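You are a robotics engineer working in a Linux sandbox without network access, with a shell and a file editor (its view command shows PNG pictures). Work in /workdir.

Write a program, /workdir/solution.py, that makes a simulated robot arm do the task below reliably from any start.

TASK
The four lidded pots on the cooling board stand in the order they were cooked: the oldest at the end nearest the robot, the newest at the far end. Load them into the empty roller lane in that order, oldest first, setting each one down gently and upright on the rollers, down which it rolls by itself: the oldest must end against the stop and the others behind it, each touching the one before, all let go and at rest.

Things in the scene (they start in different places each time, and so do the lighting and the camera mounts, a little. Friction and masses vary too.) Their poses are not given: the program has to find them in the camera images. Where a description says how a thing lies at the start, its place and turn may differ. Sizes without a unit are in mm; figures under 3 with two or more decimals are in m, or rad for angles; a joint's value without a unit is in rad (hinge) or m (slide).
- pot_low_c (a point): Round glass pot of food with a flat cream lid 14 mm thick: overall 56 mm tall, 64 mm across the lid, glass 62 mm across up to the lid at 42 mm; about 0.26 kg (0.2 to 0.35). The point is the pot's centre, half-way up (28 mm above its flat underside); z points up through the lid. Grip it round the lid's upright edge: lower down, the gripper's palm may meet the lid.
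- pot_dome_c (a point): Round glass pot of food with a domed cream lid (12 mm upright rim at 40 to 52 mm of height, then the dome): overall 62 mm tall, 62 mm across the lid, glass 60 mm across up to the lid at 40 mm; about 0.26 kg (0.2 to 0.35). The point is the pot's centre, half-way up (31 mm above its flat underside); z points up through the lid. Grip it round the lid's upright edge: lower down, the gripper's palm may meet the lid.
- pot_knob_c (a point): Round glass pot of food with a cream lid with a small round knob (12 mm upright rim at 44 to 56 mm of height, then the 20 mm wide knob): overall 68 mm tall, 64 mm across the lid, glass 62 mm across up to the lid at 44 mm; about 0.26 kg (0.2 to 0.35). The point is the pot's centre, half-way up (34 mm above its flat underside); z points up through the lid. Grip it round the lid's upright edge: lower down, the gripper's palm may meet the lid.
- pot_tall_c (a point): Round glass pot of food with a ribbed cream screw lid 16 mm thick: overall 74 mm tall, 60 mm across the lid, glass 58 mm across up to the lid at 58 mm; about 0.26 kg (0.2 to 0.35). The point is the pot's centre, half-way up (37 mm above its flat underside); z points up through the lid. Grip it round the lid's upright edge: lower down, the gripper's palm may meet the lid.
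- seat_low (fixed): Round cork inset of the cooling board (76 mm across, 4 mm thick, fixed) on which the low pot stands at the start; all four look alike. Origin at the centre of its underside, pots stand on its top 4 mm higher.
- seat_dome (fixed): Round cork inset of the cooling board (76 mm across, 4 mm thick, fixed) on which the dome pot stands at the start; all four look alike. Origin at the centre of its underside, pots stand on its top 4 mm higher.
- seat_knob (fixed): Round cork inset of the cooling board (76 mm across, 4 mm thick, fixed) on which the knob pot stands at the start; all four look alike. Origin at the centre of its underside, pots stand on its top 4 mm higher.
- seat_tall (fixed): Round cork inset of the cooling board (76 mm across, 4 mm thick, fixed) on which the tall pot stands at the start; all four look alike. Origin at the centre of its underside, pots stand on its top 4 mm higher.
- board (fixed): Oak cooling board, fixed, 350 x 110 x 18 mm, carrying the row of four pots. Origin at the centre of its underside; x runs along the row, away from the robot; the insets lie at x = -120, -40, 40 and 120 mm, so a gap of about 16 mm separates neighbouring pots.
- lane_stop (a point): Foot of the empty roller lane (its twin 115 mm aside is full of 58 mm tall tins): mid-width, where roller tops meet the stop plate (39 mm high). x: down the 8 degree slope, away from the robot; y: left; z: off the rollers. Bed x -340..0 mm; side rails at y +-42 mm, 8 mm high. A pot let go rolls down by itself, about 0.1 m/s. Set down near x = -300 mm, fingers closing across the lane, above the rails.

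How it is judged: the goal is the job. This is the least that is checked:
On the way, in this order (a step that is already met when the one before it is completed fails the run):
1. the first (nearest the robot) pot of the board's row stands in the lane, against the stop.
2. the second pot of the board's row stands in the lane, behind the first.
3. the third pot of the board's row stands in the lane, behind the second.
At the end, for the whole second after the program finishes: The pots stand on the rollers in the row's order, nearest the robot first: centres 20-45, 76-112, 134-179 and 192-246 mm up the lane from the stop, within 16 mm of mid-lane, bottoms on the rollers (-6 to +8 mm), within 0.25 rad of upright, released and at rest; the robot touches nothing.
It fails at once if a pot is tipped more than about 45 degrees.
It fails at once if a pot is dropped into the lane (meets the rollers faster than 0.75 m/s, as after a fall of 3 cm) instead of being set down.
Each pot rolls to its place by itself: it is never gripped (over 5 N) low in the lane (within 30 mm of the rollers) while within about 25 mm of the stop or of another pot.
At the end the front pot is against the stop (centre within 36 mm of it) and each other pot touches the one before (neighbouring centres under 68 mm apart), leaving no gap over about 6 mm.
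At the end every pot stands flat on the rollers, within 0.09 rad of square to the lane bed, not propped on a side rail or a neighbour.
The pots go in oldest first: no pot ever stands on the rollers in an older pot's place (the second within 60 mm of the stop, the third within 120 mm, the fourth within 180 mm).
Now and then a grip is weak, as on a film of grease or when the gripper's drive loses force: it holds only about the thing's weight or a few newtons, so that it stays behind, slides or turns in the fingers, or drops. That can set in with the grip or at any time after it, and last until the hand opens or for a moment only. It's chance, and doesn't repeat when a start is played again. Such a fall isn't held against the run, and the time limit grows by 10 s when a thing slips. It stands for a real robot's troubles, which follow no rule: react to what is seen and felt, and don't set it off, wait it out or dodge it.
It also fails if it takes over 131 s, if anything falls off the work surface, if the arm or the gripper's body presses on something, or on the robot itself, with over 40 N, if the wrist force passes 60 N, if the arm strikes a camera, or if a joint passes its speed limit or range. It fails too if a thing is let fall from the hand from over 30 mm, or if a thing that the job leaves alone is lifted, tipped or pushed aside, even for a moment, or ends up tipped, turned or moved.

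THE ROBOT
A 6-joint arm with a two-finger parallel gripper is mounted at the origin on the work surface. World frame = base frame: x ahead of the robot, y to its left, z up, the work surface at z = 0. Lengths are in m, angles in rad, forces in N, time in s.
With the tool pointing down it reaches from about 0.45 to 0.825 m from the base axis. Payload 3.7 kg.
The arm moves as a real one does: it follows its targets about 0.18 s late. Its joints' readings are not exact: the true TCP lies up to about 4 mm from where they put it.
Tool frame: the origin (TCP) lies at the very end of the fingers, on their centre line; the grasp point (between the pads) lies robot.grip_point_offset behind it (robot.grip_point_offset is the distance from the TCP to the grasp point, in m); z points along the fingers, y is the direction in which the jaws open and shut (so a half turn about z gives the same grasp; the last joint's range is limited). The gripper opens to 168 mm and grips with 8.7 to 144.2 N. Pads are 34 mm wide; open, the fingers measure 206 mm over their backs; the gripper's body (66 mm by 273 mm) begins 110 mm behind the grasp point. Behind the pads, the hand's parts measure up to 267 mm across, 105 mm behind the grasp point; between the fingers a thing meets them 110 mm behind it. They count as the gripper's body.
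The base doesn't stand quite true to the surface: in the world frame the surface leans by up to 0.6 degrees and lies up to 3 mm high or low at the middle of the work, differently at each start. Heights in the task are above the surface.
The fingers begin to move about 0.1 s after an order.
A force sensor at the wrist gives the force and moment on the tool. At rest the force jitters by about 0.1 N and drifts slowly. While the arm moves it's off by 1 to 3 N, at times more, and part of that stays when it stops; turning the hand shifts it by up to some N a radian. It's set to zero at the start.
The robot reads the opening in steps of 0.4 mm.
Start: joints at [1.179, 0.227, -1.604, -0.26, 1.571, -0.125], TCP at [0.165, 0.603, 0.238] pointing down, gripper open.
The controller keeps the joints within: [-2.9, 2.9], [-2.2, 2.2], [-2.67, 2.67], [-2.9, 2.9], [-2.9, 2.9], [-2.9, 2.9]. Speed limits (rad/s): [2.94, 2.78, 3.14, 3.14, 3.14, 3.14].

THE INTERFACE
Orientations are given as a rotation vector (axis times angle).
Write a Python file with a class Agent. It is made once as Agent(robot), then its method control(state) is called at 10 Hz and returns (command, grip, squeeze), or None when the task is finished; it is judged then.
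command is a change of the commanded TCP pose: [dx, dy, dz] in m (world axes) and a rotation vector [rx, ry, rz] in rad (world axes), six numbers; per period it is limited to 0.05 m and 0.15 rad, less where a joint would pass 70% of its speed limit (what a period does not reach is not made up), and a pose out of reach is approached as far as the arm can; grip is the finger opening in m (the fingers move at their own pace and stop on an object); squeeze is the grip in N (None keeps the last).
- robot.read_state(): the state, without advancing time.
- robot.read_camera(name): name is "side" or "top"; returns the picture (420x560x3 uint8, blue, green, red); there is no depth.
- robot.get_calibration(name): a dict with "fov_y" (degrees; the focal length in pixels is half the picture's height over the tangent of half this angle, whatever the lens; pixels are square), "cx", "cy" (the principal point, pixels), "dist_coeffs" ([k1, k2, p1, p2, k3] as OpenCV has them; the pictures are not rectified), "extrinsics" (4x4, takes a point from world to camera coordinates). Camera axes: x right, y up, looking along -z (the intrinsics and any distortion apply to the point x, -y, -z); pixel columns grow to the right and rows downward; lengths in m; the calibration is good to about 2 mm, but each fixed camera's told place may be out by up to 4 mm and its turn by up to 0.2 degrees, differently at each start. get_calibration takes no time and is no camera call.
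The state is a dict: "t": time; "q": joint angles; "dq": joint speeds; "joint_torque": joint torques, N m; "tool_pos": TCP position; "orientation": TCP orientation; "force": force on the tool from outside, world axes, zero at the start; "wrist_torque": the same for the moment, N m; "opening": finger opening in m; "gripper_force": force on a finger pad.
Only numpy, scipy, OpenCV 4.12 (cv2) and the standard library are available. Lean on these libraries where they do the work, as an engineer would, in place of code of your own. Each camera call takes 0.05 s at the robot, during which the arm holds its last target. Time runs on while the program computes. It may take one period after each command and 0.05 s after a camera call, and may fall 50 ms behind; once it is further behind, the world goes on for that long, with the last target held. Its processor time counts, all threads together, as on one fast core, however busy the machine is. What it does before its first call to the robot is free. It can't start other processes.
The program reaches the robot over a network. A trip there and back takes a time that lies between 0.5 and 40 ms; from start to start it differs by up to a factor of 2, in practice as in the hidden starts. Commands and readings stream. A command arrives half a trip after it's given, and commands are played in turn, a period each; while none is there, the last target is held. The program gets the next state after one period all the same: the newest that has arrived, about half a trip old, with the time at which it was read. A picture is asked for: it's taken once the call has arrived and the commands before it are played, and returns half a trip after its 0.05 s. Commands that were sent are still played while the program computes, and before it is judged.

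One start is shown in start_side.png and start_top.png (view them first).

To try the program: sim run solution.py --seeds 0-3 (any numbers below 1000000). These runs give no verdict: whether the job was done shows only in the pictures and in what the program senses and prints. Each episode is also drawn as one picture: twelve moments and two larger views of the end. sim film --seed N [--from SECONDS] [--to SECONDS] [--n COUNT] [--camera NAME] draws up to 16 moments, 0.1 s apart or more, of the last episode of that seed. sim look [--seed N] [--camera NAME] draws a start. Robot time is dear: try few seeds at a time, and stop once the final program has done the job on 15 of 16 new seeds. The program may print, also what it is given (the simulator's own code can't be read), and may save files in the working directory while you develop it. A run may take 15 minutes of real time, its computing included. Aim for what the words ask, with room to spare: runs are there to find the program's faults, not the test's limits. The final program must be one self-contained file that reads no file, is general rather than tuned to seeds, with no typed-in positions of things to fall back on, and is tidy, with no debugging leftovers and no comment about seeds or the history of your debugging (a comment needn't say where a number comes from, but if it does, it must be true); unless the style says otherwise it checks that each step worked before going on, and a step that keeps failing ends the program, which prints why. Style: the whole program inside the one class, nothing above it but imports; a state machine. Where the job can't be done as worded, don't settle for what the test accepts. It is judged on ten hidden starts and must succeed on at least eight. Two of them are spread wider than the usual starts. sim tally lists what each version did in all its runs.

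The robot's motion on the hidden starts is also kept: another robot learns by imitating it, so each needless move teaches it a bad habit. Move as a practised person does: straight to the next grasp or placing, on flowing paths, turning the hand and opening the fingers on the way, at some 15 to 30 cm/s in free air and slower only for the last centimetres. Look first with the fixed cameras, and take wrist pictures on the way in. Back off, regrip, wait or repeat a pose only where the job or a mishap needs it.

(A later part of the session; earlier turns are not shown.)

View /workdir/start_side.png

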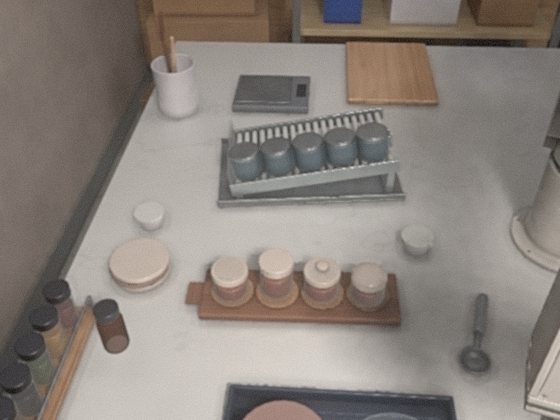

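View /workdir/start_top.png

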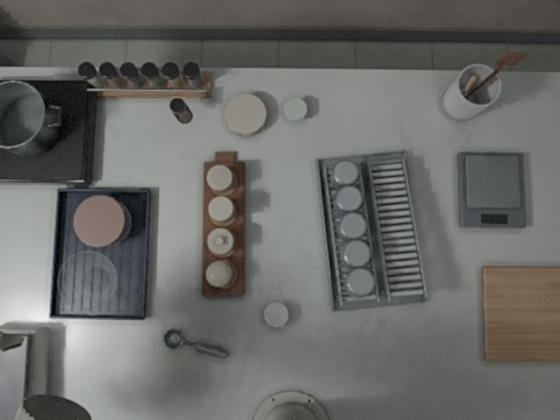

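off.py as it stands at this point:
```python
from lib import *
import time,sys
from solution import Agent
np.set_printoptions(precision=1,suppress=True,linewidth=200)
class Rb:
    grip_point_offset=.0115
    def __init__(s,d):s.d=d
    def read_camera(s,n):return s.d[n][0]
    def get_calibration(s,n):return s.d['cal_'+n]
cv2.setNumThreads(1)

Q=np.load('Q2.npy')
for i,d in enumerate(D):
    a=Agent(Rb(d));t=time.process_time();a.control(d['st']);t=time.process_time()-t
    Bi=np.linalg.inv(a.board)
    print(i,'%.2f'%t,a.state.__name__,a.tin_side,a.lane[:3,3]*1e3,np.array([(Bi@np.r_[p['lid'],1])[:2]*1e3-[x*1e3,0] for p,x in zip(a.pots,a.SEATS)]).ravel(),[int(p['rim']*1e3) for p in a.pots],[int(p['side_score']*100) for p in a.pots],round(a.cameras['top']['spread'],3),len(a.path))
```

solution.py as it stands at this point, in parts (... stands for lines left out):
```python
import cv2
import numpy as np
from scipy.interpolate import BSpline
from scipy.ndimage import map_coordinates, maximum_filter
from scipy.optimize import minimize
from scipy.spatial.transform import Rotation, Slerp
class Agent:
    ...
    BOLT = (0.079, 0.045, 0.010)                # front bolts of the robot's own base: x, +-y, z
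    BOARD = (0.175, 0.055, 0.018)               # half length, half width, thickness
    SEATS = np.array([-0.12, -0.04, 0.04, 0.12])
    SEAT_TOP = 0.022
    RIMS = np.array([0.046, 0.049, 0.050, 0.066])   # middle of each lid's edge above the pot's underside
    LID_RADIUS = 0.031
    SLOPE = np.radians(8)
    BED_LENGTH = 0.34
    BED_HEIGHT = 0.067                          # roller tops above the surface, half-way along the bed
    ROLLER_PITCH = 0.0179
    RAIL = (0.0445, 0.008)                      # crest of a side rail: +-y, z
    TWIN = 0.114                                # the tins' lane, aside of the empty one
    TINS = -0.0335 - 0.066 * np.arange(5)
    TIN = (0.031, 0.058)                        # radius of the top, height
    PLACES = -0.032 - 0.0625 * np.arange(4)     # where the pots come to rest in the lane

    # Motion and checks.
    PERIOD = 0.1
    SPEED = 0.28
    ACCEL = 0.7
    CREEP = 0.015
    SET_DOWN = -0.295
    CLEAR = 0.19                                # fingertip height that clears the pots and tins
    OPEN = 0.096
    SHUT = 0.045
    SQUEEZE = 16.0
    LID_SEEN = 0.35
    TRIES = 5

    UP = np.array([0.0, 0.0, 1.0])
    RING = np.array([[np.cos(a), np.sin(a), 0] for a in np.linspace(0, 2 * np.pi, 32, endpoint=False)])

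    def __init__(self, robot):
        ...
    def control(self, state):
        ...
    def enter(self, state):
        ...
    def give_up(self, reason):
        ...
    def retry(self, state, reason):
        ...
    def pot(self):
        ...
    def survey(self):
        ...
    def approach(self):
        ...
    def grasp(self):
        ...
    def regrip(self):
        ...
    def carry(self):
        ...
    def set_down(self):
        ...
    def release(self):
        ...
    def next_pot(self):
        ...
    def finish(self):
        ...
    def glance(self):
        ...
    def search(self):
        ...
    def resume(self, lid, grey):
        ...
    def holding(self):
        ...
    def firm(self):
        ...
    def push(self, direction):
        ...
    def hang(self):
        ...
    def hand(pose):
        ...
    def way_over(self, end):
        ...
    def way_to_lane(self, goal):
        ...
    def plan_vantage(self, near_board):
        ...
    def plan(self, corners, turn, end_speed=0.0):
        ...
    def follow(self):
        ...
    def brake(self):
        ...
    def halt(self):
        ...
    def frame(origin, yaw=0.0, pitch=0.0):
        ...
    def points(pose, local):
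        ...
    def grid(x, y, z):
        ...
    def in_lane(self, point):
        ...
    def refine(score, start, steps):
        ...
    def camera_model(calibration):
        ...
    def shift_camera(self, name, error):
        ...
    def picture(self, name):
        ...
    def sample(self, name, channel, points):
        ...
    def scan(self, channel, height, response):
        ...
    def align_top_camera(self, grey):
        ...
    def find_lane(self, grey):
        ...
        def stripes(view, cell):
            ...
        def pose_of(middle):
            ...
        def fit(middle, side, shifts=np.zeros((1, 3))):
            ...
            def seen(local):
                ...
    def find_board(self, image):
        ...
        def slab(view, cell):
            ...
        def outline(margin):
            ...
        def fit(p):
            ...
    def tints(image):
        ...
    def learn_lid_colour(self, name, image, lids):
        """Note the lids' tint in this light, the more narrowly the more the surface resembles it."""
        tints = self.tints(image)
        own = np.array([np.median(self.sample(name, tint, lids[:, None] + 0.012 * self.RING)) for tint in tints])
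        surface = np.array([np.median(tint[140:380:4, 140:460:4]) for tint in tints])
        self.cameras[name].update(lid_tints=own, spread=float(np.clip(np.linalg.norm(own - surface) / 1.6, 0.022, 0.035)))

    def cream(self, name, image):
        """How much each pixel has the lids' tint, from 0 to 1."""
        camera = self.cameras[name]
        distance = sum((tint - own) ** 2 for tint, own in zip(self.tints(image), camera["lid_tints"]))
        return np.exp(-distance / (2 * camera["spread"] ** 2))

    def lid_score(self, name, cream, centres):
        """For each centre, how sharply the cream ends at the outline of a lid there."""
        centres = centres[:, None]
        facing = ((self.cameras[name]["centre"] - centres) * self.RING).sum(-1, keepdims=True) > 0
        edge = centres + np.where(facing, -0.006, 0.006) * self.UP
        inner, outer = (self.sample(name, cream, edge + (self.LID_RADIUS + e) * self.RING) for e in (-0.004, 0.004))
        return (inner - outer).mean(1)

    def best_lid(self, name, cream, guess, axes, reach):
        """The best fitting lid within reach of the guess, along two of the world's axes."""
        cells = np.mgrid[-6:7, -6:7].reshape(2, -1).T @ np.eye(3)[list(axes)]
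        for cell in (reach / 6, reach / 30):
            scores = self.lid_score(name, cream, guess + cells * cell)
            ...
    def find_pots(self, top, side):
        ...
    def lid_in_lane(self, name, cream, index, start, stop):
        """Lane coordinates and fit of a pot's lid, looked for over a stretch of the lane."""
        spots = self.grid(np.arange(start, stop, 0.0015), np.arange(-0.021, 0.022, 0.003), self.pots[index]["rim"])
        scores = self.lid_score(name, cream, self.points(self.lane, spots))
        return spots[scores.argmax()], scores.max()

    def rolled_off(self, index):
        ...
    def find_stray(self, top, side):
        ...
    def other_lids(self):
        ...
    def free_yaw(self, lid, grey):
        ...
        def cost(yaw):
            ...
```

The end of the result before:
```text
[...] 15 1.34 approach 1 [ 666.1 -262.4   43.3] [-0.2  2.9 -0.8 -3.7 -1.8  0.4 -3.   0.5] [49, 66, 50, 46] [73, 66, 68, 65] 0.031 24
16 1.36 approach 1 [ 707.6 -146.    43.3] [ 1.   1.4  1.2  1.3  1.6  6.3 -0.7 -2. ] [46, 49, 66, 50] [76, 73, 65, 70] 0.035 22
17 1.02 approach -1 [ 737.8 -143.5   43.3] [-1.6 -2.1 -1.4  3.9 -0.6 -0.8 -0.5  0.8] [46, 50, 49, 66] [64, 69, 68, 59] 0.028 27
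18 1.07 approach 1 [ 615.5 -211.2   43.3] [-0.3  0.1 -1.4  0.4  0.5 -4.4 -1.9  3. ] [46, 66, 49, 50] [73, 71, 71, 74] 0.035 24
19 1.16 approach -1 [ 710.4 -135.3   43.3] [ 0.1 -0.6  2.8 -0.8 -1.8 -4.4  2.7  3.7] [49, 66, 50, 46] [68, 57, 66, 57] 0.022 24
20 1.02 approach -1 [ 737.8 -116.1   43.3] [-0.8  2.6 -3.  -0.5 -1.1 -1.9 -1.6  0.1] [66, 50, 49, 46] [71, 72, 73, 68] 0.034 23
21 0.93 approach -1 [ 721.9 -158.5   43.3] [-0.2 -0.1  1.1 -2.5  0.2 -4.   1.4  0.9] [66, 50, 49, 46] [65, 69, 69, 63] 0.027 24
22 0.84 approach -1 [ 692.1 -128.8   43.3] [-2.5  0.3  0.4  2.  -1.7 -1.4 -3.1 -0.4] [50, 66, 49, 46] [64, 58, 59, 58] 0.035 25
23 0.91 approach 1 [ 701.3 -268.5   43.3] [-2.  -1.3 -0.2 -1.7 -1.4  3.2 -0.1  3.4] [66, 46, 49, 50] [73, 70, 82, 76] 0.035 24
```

```bash
cd /workdir; cat solution.py wrap.txt > dev.py; sim run dev.py --seeds 2-9 | grep -v printed; python3 ana.py logs/*
```

```text
seed 2: ran (42.1 s, 0.2 s of it while the program computed)
  peaks (forces smoothed over 0.04 s; joint_speed as a share of its limit): {'wrist_N': 21.35, 'joint_speed': 0.33}
    32.3 s, pot 4: it was not seen to close up to the row.
    Stopped with 3 of 4 pots loaded: pot 4 is not seen standing upright anywhere.
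    /workdir/logs/1799224586_7255.pkl approach@0.0 grasp@2.9 carry@3.4 set_down@6.0 release@7.3 approach@7.7 grasp@10.2 carry@10.7 set_down@13.4 release@14.2 approach@14.4 grasp@17.1 carry@17.6 set_down@20.3 release@21.1 approach@21.3 grasp@24.0 carry@24.5 set_down@27.2 release@28.0 finish@28.2 search@32.3 None@40.5
seed 3: ran (23.75 s, 0.2 s of it while the program computed)
  peaks (forces smoothed over 0.04 s; joint_speed as a share of its limit): {'wrist_N': 20.02, 'joint_speed': 0.33}
    15.1 s, pot 2: it was not seen to roll down the lane.
    Stopped with 1 of 4 pots loaded: pot 2 is not seen standing upright anywhere.
    /workdir/logs/1799224586_7260.pkl approach@0.0 grasp@3.0 carry@3.4 set_down@5.3 release@6.5 approach@6.8 grasp@9.1 carry@9.5 set_down@11.6 release@12.4 approach@12.7 grasp@15.0 search@15.1 None@22.1
seed 4: ran (42.84 s, 0.27 s of it while the program computed)
  peaks (forces smoothed over 0.04 s; joint_speed as a share of its limit): {'wrist_N': 13.35, 'joint_speed': 0.25}
    32.4 s, pot 4: it was not seen to close up to the row.
    Stopped with 3 of 4 pots loaded: pot 4 is not seen standing upright anywhere.
    /workdir/logs/1799224586_7257.pkl approach@0.0 grasp@2.9 carry@3.3 set_down@6.1 release@7.1 approach@7.3 grasp@10.1 carry@10.5 set_down@13.3 release@14.0 approach@14.2 grasp@17.0 carry@17.5 set_down@20.3 release@21.0 approach@21.2 grasp@24.0 carry@24.5 set_down@27.3 release@28.0 finish@28.3 search@32.4 None@41.2
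seed 5: ran (32.25 s, 0.22 s of it while the program computed)
  peaks (forces smoothed over 0.04 s; joint_speed as a share of its limit): {'wrist_N': 21.19, 'joint_speed': 0.32}
    All four pots stand in the lane, closed up against the stop.
    /workdir/logs/1799224586_7258.pkl approach@0.0 grasp@2.8 carry@3.2 set_down@6.0 release@7.4 approach@7.6 grasp@10.4 carry@10.9 set_down@13.7 release@14.5 approach@14.8 grasp@17.6 carry@18.1 set_down@20.9 release@21.7 approach@22.0 grasp@24.8 carry@25.3 set_down@28.2 release@29.0 finish@29.2 None@30.7
seed 6: ran (27.82 s, 0.19 s of it while the program computed)
  peaks (forces smoothed over 0.04 s; joint_speed as a share of its limit): {'wrist_N': 21.94, 'joint_speed': 0.31}
    All four pots stand in the lane, closed up against the stop.
    /workdir/logs/1799224659_8888.pkl approach@0.0 grasp@2.7 carry@3.2 set_down@5.3 release@6.5 approach@6.8 grasp@9.1 carry@9.6 set_down@11.7 release@12.3 approach@12.6 grasp@14.9 carry@15.4 set_down@17.5 release@18.3 approach@18.5 grasp@21.0 carry@21.5 set_down@23.7 release@24.4 finish@24.7 None@26.2
seed 7: ran (29.46 s, 0.18 s of it while the program computed)
  peaks (forces smoothed over 0.04 s; joint_speed as a share of its limit): {'wrist_N': 21.18, 'joint_speed': 0.29}
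    All four pots stand in the lane, closed up against the stop.
    /workdir/logs/1799224683_9815.pkl approach@0.0 grasp@2.9 carry@3.3 set_down@5.6 release@6.9 approach@7.1 grasp@9.6 carry@10.1 set_down@12.4 release@13.2 approach@13.5 grasp@16.0 carry@16.5 set_down@18.8 release@19.6 approach@19.8 grasp@22.5 carry@23.0 set_down@25.4 release@26.2 finish@26.4 None@27.9
seed 8: ran (33.0 s, 0.17 s of it while the program computed)
  peaks (forces smoothed over 0.04 s; joint_speed as a share of its limit): {'wrist_N': 22.07, 'joint_speed': 0.27}
    All four pots stand in the lane, closed up against the stop.
    /workdir/logs/1799224724_12175.pkl approach@0.0 grasp@2.8 carry@3.3 set_down@6.2 release@7.3 approach@7.6 grasp@10.5 carry@11.0 set_down@13.9 release@14.7 approach@15.0 grasp@17.9 carry@18.4 set_down@21.4 release@22.1 approach@22.3 grasp@25.4 carry@25.9 set_down@28.9 release@29.7 finish@29.9 None@31.4
seed 9: ran (42.7 s, 0.21 s of it while the program computed)
  peaks (forces smoothed over 0.04 s; joint_speed as a share of its limit): {'wrist_N': 16.7, 'joint_speed': 0.3}
    32.7 s, pot 4: it was not seen to close up to the row.
    Stopped with 3 of 4 pots loaded: pot 4 is not seen standing upright anywhere.
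    /workdir/logs/1799224729_12178.pkl approach@0.0 grasp@3.1 carry@3.6 set_down@6.2 release@7.2 approach@7.5 grasp@10.1 carry@10.6 set_down@13.3 release@14.0 approach@14.3 grasp@17.1 carry@17.6 set_down@20.4 release@21.1 approach@21.3 grasp@24.2 carry@24.6 set_down@27.6 release@28.2 finish@28.4 search@32.7 None@41.0
seed 2 drawn, picture: /workdir/pics/film_33_2.png
seed 3 drawn, picture: /workdir/pics/film_33_3.png
seed 4 drawn, picture: /workdir/pics/film_33_4.png
seed 5 drawn, picture: /workdir/pics/film_33_5.png
seed 6 drawn, picture: /workdir/pics/film_33_6.png
seed 7 drawn, picture: /workdir/pics/film_33_7.png
seed 8 drawn, picture: /workdir/pics/film_33_8.png
seed 9 drawn, picture: /workdir/pics/film_33_9.png
8 run
_7255.pkl tins 1 roll (-25,-0|0.51) (-88,-0|0.48) (-149,-0|0.51) (-215,-0|0.41) (-214,-3|0.43) (-214,-3|0.42) (-149,-0|0.33) (-151,-0|0.36) (-151,-0|0.35) (-151,-0|0.36) row [ -23.   -82.5 -148.  -212. ] [38, 40, 34, 41] touch [-2.2 -2.  -2.1 -2. ] open [59.5 63.6 61.7 63.6] [66, 49, 46, 50] clr 11 q3 -2.52 ming 16.0
_7257.pkl tins 1 roll (-26,-0|0.55) (-89,-0|0.48) (-152,-3|0.46) (-209,-6|0.45) (-209,-6|0.46) (-209,-6|0.46) (-209,-6|0.32) (-209,-6|0.34) (-209,-6|0.33) (-209,-6|0.33) row [ -18.5  -78.  -142.  -204.5] [37, 34, 30, 38] touch [1.7 2.1 2.6 3. ] open [61.7 63.6 63.6 59.8] [46, 49, 50, 66] clr 11 q3 -2.25 ming 16.0
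_7258.pkl tins 1 roll (-31,-3|0.59) (-94,-3|0.50) (-154,-3|0.44) row [ -27.5  -93.  -151.  -212. ] [38, 35, 39, 43] touch [-3.3 -3.1 -2.9 -2.7] open [63.6 61.7 59.5 63.6] [50, 46, 66, 49] clr 11 q3 -2.48 ming 16.0
_7260.pkl tins -1 roll (-28,3|0.47) (-28,3|0.38) (-28,3|0.40) (-28,3|0.39) (-28,3|0.39) (-28,3|0.38) (-28,3|0.40) (-28,-0|0.38) (-28,3|0.39) row [ -26.   -88.5 -163.  -203. ] [42, 47, 0, 0] touch [-0.3 -1. ] open [61.7 59.5] [46, 66, 49, 50] clr 13 q3 -2.49 ming 16.0
_8888.pkl tins -1 roll (-28,-0|0.53) (-89,-0|0.47) (-152,-0|0.43) row [ -24.5  -85.5 -154.  -218. ] [60, 51, 43, 50] touch [-0.4  0.4  0.9  1.6] open [59.8 63.6 63.6 61.7] [66, 49, 50, 46] clr 13 q3 -2.43 ming 16.0
_9815.pkl tins -1 roll (-32,-0|0.59) (-89,-0|0.44) (-151,-0|0.55) row [ -23.   -87.  -146.5 -210.5] [46, 38, 40, 44] touch [-2.7 -2.9 -3.2 -3.4] open [63.6 59.8 61.7 63.6] [49, 66, 46, 50] clr 13 q3 -2.46 ming 16.0
12175.pkl tins 1 roll (-26,-0|0.53) (-88,-3|0.46) (-149,-3|0.51) row [ -26.  -84. -145. -209.] [38, 35, 38, 41] touch [0.9 1.1 1.6 1.8] open [61.7 59.5 63.6 63.6] [46, 66, 49, 50] clr 11 q3 -2.38 ming 16.0
12178.pkl tins 1 roll (-23,-3|0.49) (-86,-3|0.46) (-152,-3|0.42) (-214,-3|0.36) (-214,-3|0.35) (-214,-3|0.36) (-214,3|0.32) (-214,-0|0.35) (-214,-3|0.33) (-146,-3|0.32) row [ -21.5  -79.5 -146.5 -212. ] [40, 33, 30, 38] touch [2.2 2.8 3.4 4.1] open [59.5 61.7 63.6 63.6] [66, 46, 50, 49] clr 11 q3 -2.39 ming 16.0
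```

```bash
cd /workdir; cat > v2.py <<'E'
import pickle,sys,glob,cv2,numpy as np
from solution import Agent
rows=[]
for f in sorted(glob.glob('logs/*'))[:5]:
    L=pickle.load(open(f,'rb'))
    class Rb:
        grip_point_offset=.0115
        q=list(L['img'])
        def read_camera(s,n): return s.q.pop(0)[2]
        def get_calibration(s,n): return L['cal_'+n]
    r=Rb();a=Agent(r);a.control(L['log'][0])
    tops=[x for x in L['img'][2:] if x[1]=='top']
    row=[]
    for x in(tops[min(2,len(tops)-1)] if '7260' not in f else tops[1],L['img'][-1]):
        r.q=[x];n=x[1];I=a.picture(n);c=a.cream(n,I)
        u=a.cameras[n]['projection']@a.lane@[-.15,0,.05,1];u=(u[:2]/u[2]).astype(int)
        for J in(np.exp(I)*1.3,np.dstack([c]*3)*255):
            J=cv2.getRectSubPix(J.astype('f4'),(90,160) if n=='top' else(160,90),tuple(map(float,u)))
            row.append(np.rot90(J) if n=='top' else J)
    rows.append(np.hstack(row))
cv2.imwrite('a.png',cv2.resize(np.clip(np.vstack(rows),0,255).astype('u1'),None,fx=3,fy=3,interpolation=cv2.INTER_CUBIC))
E
python3 v2.py
```

View /workdir/a.png

View /workdir/pics/film_33_3.png

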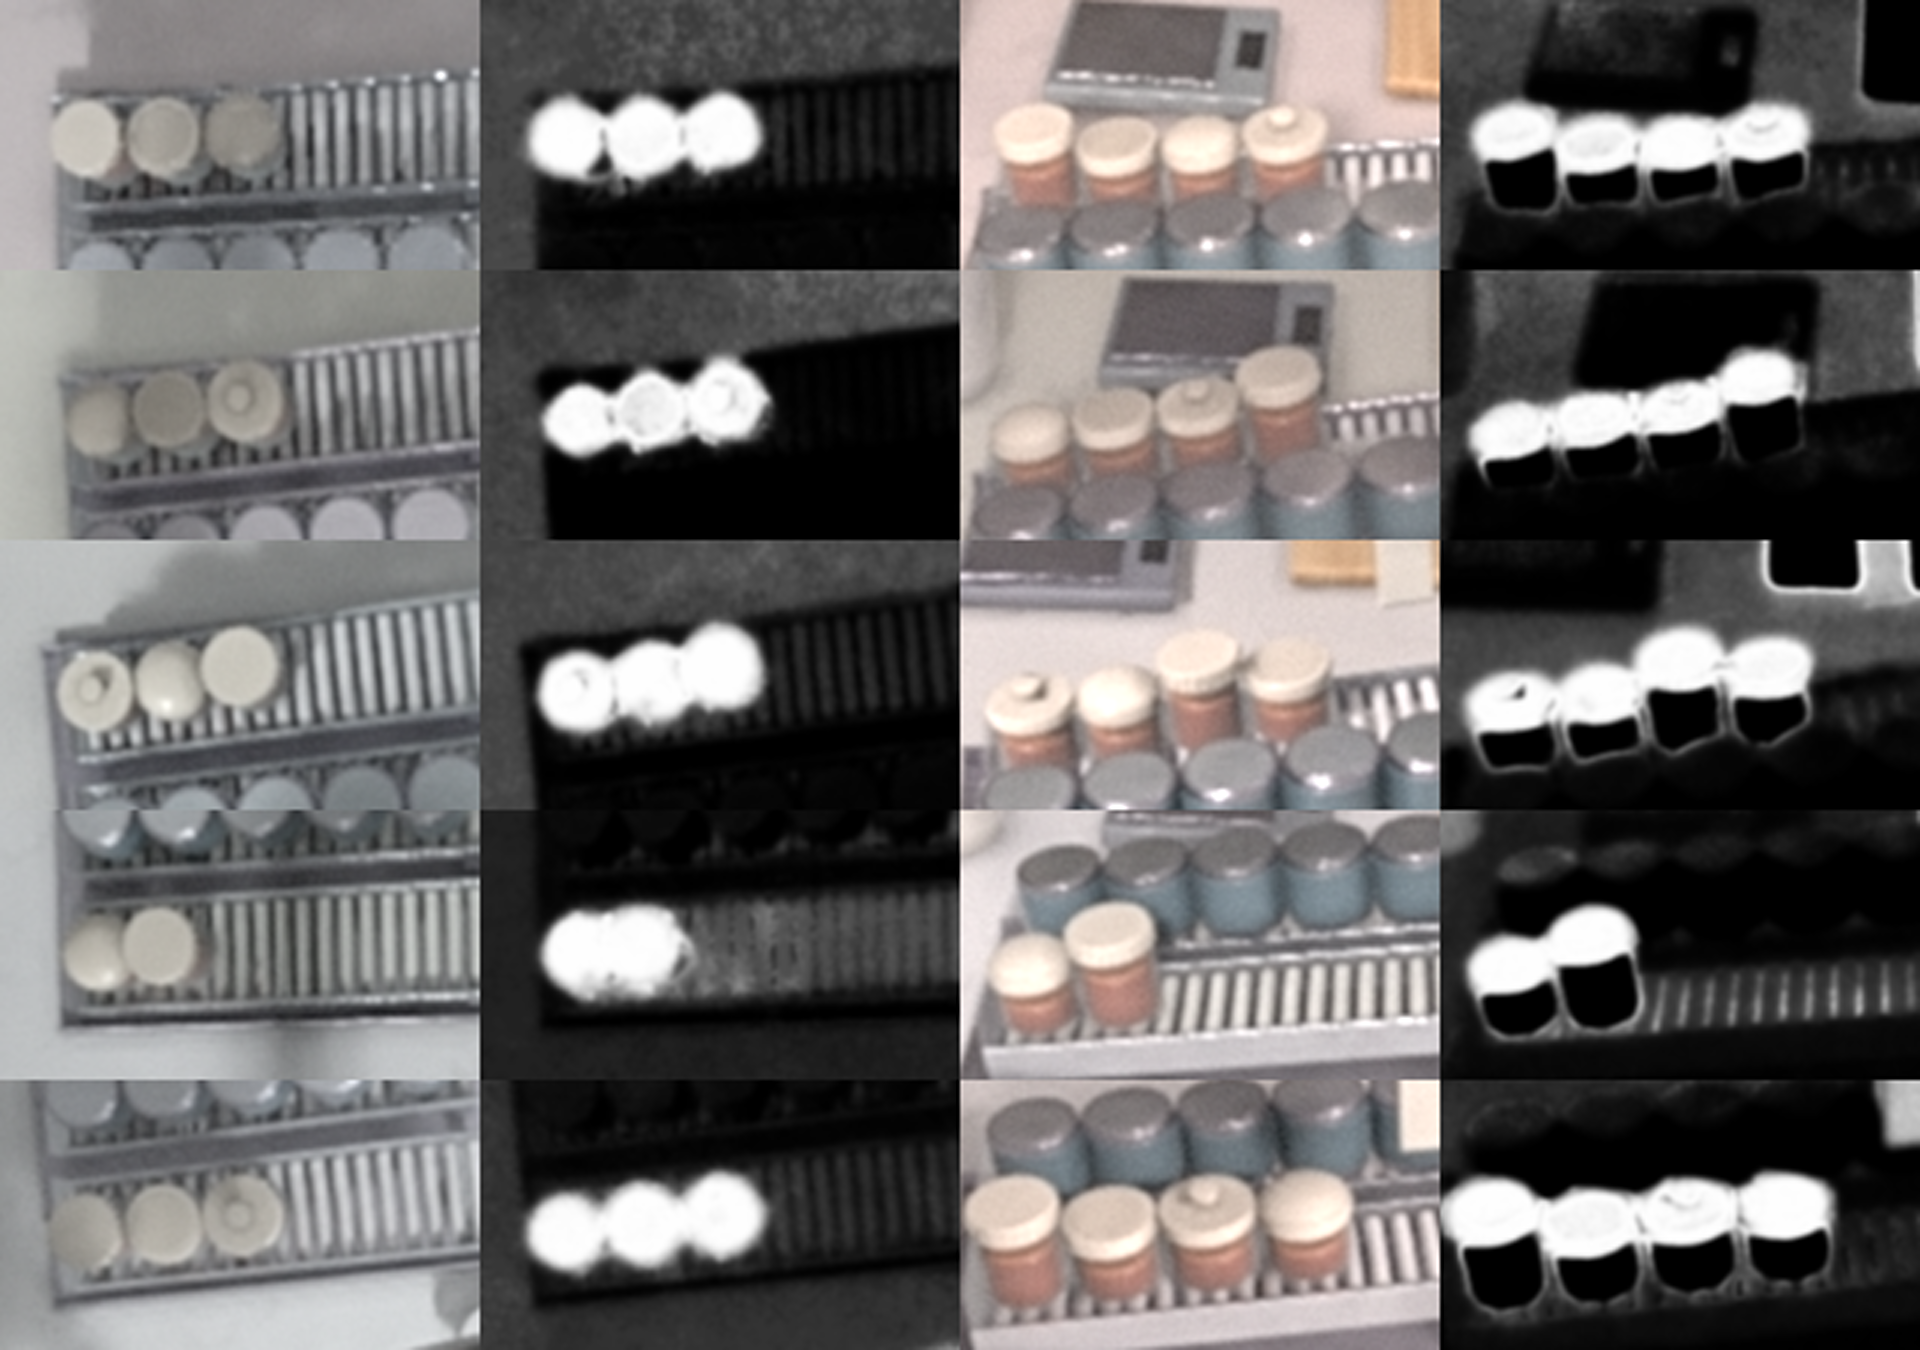

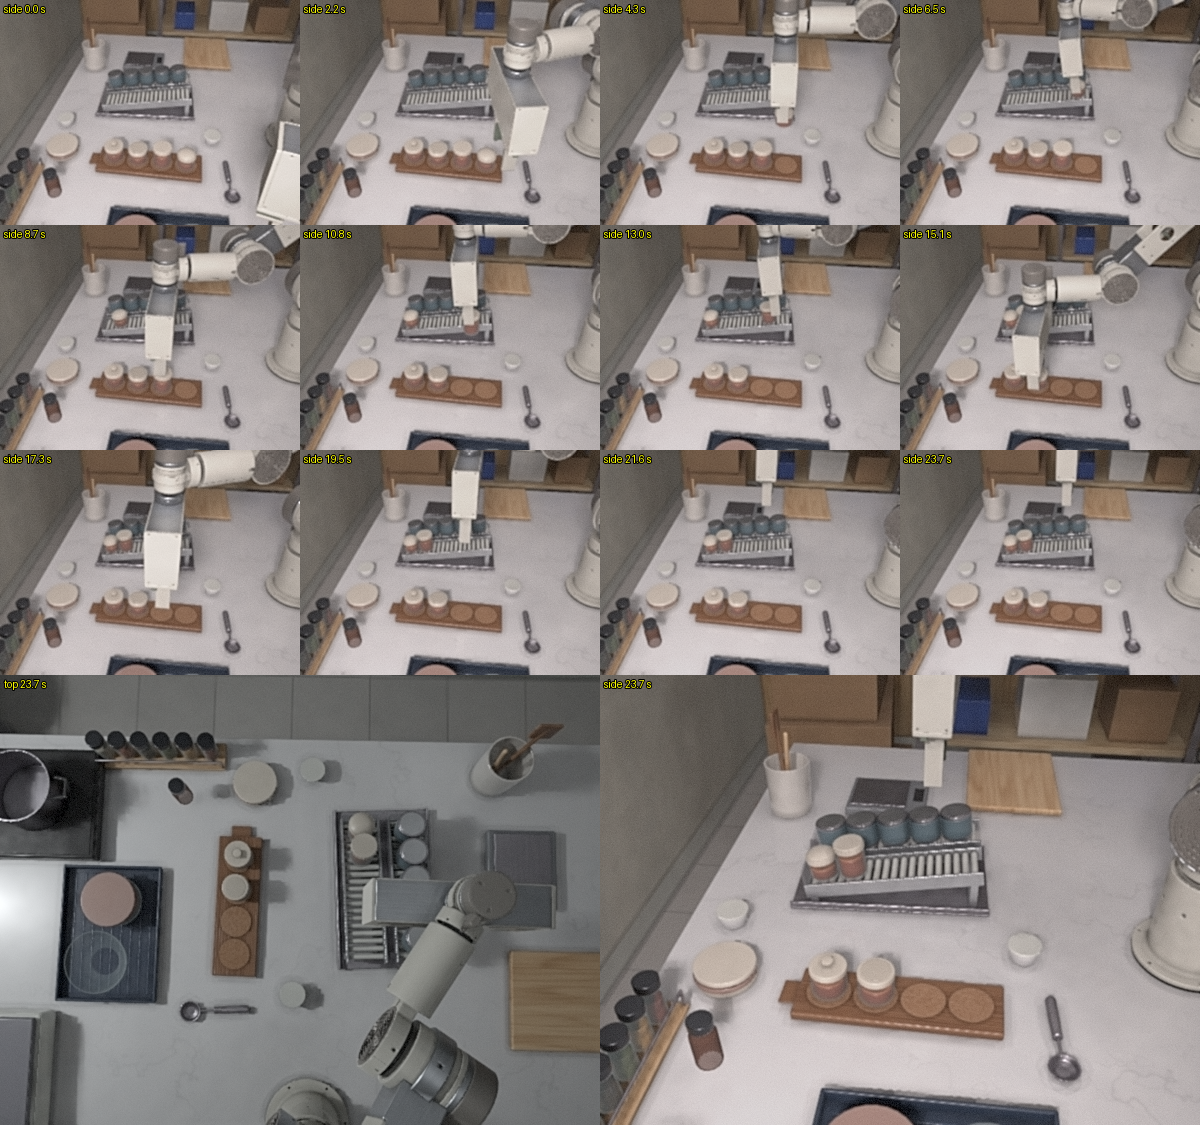

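```bash
cd /workdir; python3 - <<'E'
s=open('solution.py').read()
s=s.replace('''    def lid_score(self, name, cream, centres):
        """For each centre, how sharply the cream ends at the outline of a lid there."""
        centres = centres[:, None]
        facing = ((self.cameras[name]["centre"] - centres) * self.RING).sum(-1, keepdims=True) > 0
        edge = centres + np.where(facing, -0.006, 0.006) * self.UP
        inner, outer = (self.sample(name, cream, edge + (self.LID_RADIUS + e) * self.RING) for e in (-0.004, 0.004))
        return (inner - outer).mean(1)
''','''    def lid_score(self, name, cream, centres, axes=np.eye(3)):
        """For each centre, how well the cream fills, and ends at, the outline of a lid there."""
        centres, ring = centres[:, None], self.RING @ axes.T
        facing = ((self.cameras[name]["centre"] - centres) * ring).sum(-1, keepdims=True) > 0
        edge = centres + np.where(facing, -0.006, 0.006) * axes[:, 2]
        return sum(np.sign(-e) * self.sample(name, cream, edge + (self.LID_RADIUS + e) * ring).mean(1)
                   for e in (-0.009, -0.004, 0.005, 0.010)) / 2
''')
s=s.replace("self.points(self.lane, spots))\n        return spots","self.points(self.lane, spots), self.lane[:3, :3])\n        return spots")
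s=s.replace("PLACES = -0.032 - 0.0625 * np.arange(4)  ","PLACES = -0.030 - 0.062 * np.arange(4)   ")
s=s.replace("LID_SEEN = 0.35","LID_SEEN = 0.3")
s=s.replace("1.6, 0.022, 0.035","1.4, 0.025, 0.035")
open('solution.py','w').write(s)
E
python3 off.py; python3 ana.py logs/* | cut -c1-260
```

```text
0 0.81 approach -1 [667.2 -84.   43.3] [ 1.6  2.7  1.5 -4.1  1.3 -2.1 -0.5  6.7] [49, 50, 46, 66] [82, 81, 75, 76] 0.035 22
1 0.65 approach 1 [ 755.4 -221.8   43.3] [-1.1 -2.3  0.1 -1.1  0.2  0.4  0.4  3.4] [66, 49, 50, 46] [68, 71, 76, 71] 0.025 24
2 0.79 approach 1 [ 700.4 -217.3   43.3] [ 0.2 -0.4  0.5  2.5 -1.1  2.2 -2.4  3.1] [66, 49, 46, 50] [74, 76, 74, 75] 0.035 24
3 1.02 approach -1 [ 728.4 -113.3   43.3] [-1.9  3.2 -3.4  1.6 -2.9 -1.4 -2.9 -2.7] [46, 66, 49, 50] [84, 82, 86, 82] 0.035 25
4 0.86 approach 1 [ 752.5 -224.8   43.3] [-0.8  3.4 -0.4 -2.2 -1.   1.2 -2.6  5.9] [46, 49, 50, 66] [76, 74, 73, 65] 0.028 24
5 0.78 approach 1 [ 628.2 -147.5   43.3] [ 1.5 -5.7 -0.9  2.4 -1.4 -2.2  1.5 -2.9] [50, 46, 66, 49] [78, 76, 73, 76] 0.035 23
6 0.78 approach -1 [682.6 -21.1  43.3] [ 0.9 -1.7 -2.3 -1.8 -0.8 -3.8 -4.6 -0.2] [66, 49, 50, 46] [74, 71, 72, 76] 0.035 22
7 0.82 approach -1 [ 725.2 -177.5   43.3] [-1.  -3.6 -0.8 -2.9 -1.9  3.5 -1.8 -2. ] [49, 66, 46, 50] [78, 72, 78, 74] 0.035 25
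8 0.87 approach 1 [ 727.8 -264.    43.3] [-1.4 -2.4  1.   1.3 -1.6  0.9  1.   4.3] [66, 46, 50, 49] [63, 70, 70, 71] 0.034 26
9 0.64 approach 1 [ 753.7 -257.4   43.3] [-1.5 -0.2 -2.4 -0.5 -1.8 -1.1 -1.  -1.3] [46, 66, 50, 49] [71, 70, 73, 73] 0.031 24
10 0.73 approach -1 [686.1 -90.   43.3] [-1.   1.  -0.8 -2.8 -1.1  3.5 -1.7 -2.3] [46, 66, 50, 49] [81, 78, 79, 77] 0.035 25
11 0.65 approach 1 [ 699.8 -213.9   43.3] [-1.2 -1.2 -2.3  2.2 -1.9 -0.4 -2.6 -2.6] [49, 46, 50, 66] [75, 74, 75, 65] 0.035 24
12 0.66 approach 1 [ 618.9 -217.5   43.3] [ 1.3  2.5  0.3  0.9 -2.6  2.4  0.1  3.7] [46, 49, 66, 50] [80, 79, 74, 78] 0.035 23
13 0.69 approach -1 [ 686.4 -137.3   43.3] [-0.1 -3.9  1.4  0.5 -1.3  0.4 -2.5  1. ] [66, 50, 49, 46] [69, 74, 73, 72] 0.035 25
14 0.76 approach -1 [ 758.5 -170.    43.3] [ 0.9  2.2  1.1 -0.3  0.  -0.7 -2.1  4.1] [50, 66, 49, 46] [85, 82, 87, 80] 0.035 27
15 0.88 approach 1 [ 666.1 -262.4   43.3] [-0.2  1.9 -0.7 -4.  -1.8  0.2 -2.3 -0.1] [49, 66, 50, 46] [79, 72, 75, 73] 0.035 24
16 0.76 approach 1 [ 707.6 -146.    43.3] [ 1.4  0.8  1.2  1.   1.6  5.7 -0.7 -2. ] [46, 49, 66, 50] [84, 82, 76, 80] 0.035 22
17 1.10 approach -1 [ 737.8 -143.5   43.3] [-1.8 -1.8 -1.4  3.4 -0.6 -0.8 -0.8  0.7] [46, 50, 49, 66] [71, 74, 73, 64] 0.032 26
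18 0.84 approach 1 [ 615.5 -211.2   43.3] [ 0.4  0.2 -1.6  0.2  0.5 -4.4 -1.7  2.3] [46, 66, 49, 50] [82, 81, 81, 82] 0.035 24
19 0.52 approach -1 [ 710.4 -135.3   43.3] [ 0.1 -0.6 -0.4 -0.3 -1.8 -4.2 -3.2  2.6] [49, 66, 50, 46] [73, 64, 71, 67] 0.025 24
20 0.75 approach -1 [ 737.8 -116.1   43.3] [-0.8  2.1 -3.  -0.2 -1.1 -2.2 -1.8  0.3] [66, 49, 50, 46] [78, 79, 80, 76] 0.035 23
21 0.59 approach -1 [ 721.9 -158.5   43.3] [-0.1 -0.4  1.1 -2.5  0.2 -4.   0.9  1.4] [66, 50, 49, 46] [70, 74, 73, 69] 0.031 24
22 0.56 approach -1 [ 692.1 -128.8   43.3] [-2.5  0.3  0.4  1.4 -1.4 -1.4 -3.3 -0.4] [50, 66, 49, 46] [73, 69, 71, 67] 0.035 25
23 0.58 approach 1 [ 701.3 -268.5   43.3] [-1.9 -1.5 -0.2 -1.7 -1.2  2.1 -0.2  2.6] [66, 46, 49, 50] [83, 81, 89, 85] 0.035 24
_7255.pkl tins 1 roll (-25,-0|0.63) (-88,-0|0.59) (-149,-0|0.60) (-214,-0|0.53) (-214,-0|0.54) (-214,-0|0.54) (-214,6|0.39) (-214,3|0.42) (-214,3|0.42) (-214,3|0.42) row [ -24.   -83.  -146.5 -213. ] [55, 47, 46, 54] touch [-2.2 -2.  -2.1 -2. ] open [59.5 63.6
_7257.pkl tins 1 roll (-26,-0|0.70) (-91,-0|0.60) (-154,-0|0.56) (-211,-6|0.54) (-211,-6|0.54) (-211,-6|0.54) (-209,-6|0.39) (-209,-3|0.42) (-209,-3|0.41) (-209,-3|0.40) row [ -22.5  -83.  -152.5 -211.5] [50, 46, 45, 54] touch [1.7 2.1 2.6 3. ] open [61.7 63.6
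_7258.pkl tins 1 roll (-31,-3|0.76) (-94,-3|0.62) (-152,-3|0.57) row [ -27.   -93.5 -151.  -213. ] [52, 46, 45, 55] touch [-3.3 -3.1 -2.9 -2.7] open [63.6 61.7 59.5 63.6] [50, 46, 66, 49] clr 11 q3 -2.48 ming 16.0
_7260.pkl tins -1 roll (-28,3|0.63) (-28,-0|0.51) (-28,3|0.52) (-29,-0|0.52) (-28,-0|0.51) (-29,-0|0.50) (-28,3|0.52) (-28,-0|0.51) (-29,3|0.51) row [ -25.5  -89.  -172.  -246. ] [60, 68, 0, 0] touch [-0.3 -1. ] open [61.7 59.5] [46, 66, 49, 50] clr 13 q3 -2.4
_8888.pkl tins -1 roll (-28,-0|0.69) (-89,-0|0.62) (-152,-0|0.59) row [ -25.5  -86.  -152.5 -216. ] [68, 60, 56, 64] touch [-0.4  0.4  0.9  1.6] open [59.8 63.6 63.6 61.7] [66, 49, 50, 46] clr 13 q3 -2.43 ming 16.0
_9815.pkl tins -1 roll (-31,-0|0.74) (-89,-0|0.57) (-151,-0|0.66) row [ -25.5  -89.  -145.  -211.5] [61, 52, 53, 60] touch [-2.7 -2.9 -3.2 -3.4] open [63.6 59.8 61.7 63.6] [49, 66, 46, 50] clr 13 q3 -2.46 ming 16.0
12175.pkl tins 1 roll (-26,-0|0.62) (-88,-3|0.51) (-149,-3|0.55) row [ -27.   -86.  -146.5 -211.5] [51, 43, 50, 54] touch [0.9 1.1 0.6 2.8] open [61.7 59.5 63.6 63.6] [46, 66, 50, 49] clr 11 q3 -2.38 ming 16.0
12178.pkl tins 1 roll (-25,-3|0.60) (-86,-3|0.53) (-152,-3|0.49) (-215,-0|0.46) (-214,-0|0.46) (-214,-3|0.46) (-214,3|0.41) (-214,-0|0.45) (-214,-0|0.42) (-214,-0|0.41) row [ -24.   -83.  -149.5 -214.5] [49, 47, 44, 49] touch [2.2 2.8 3.4 4.1] open [59.5 61.7
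```

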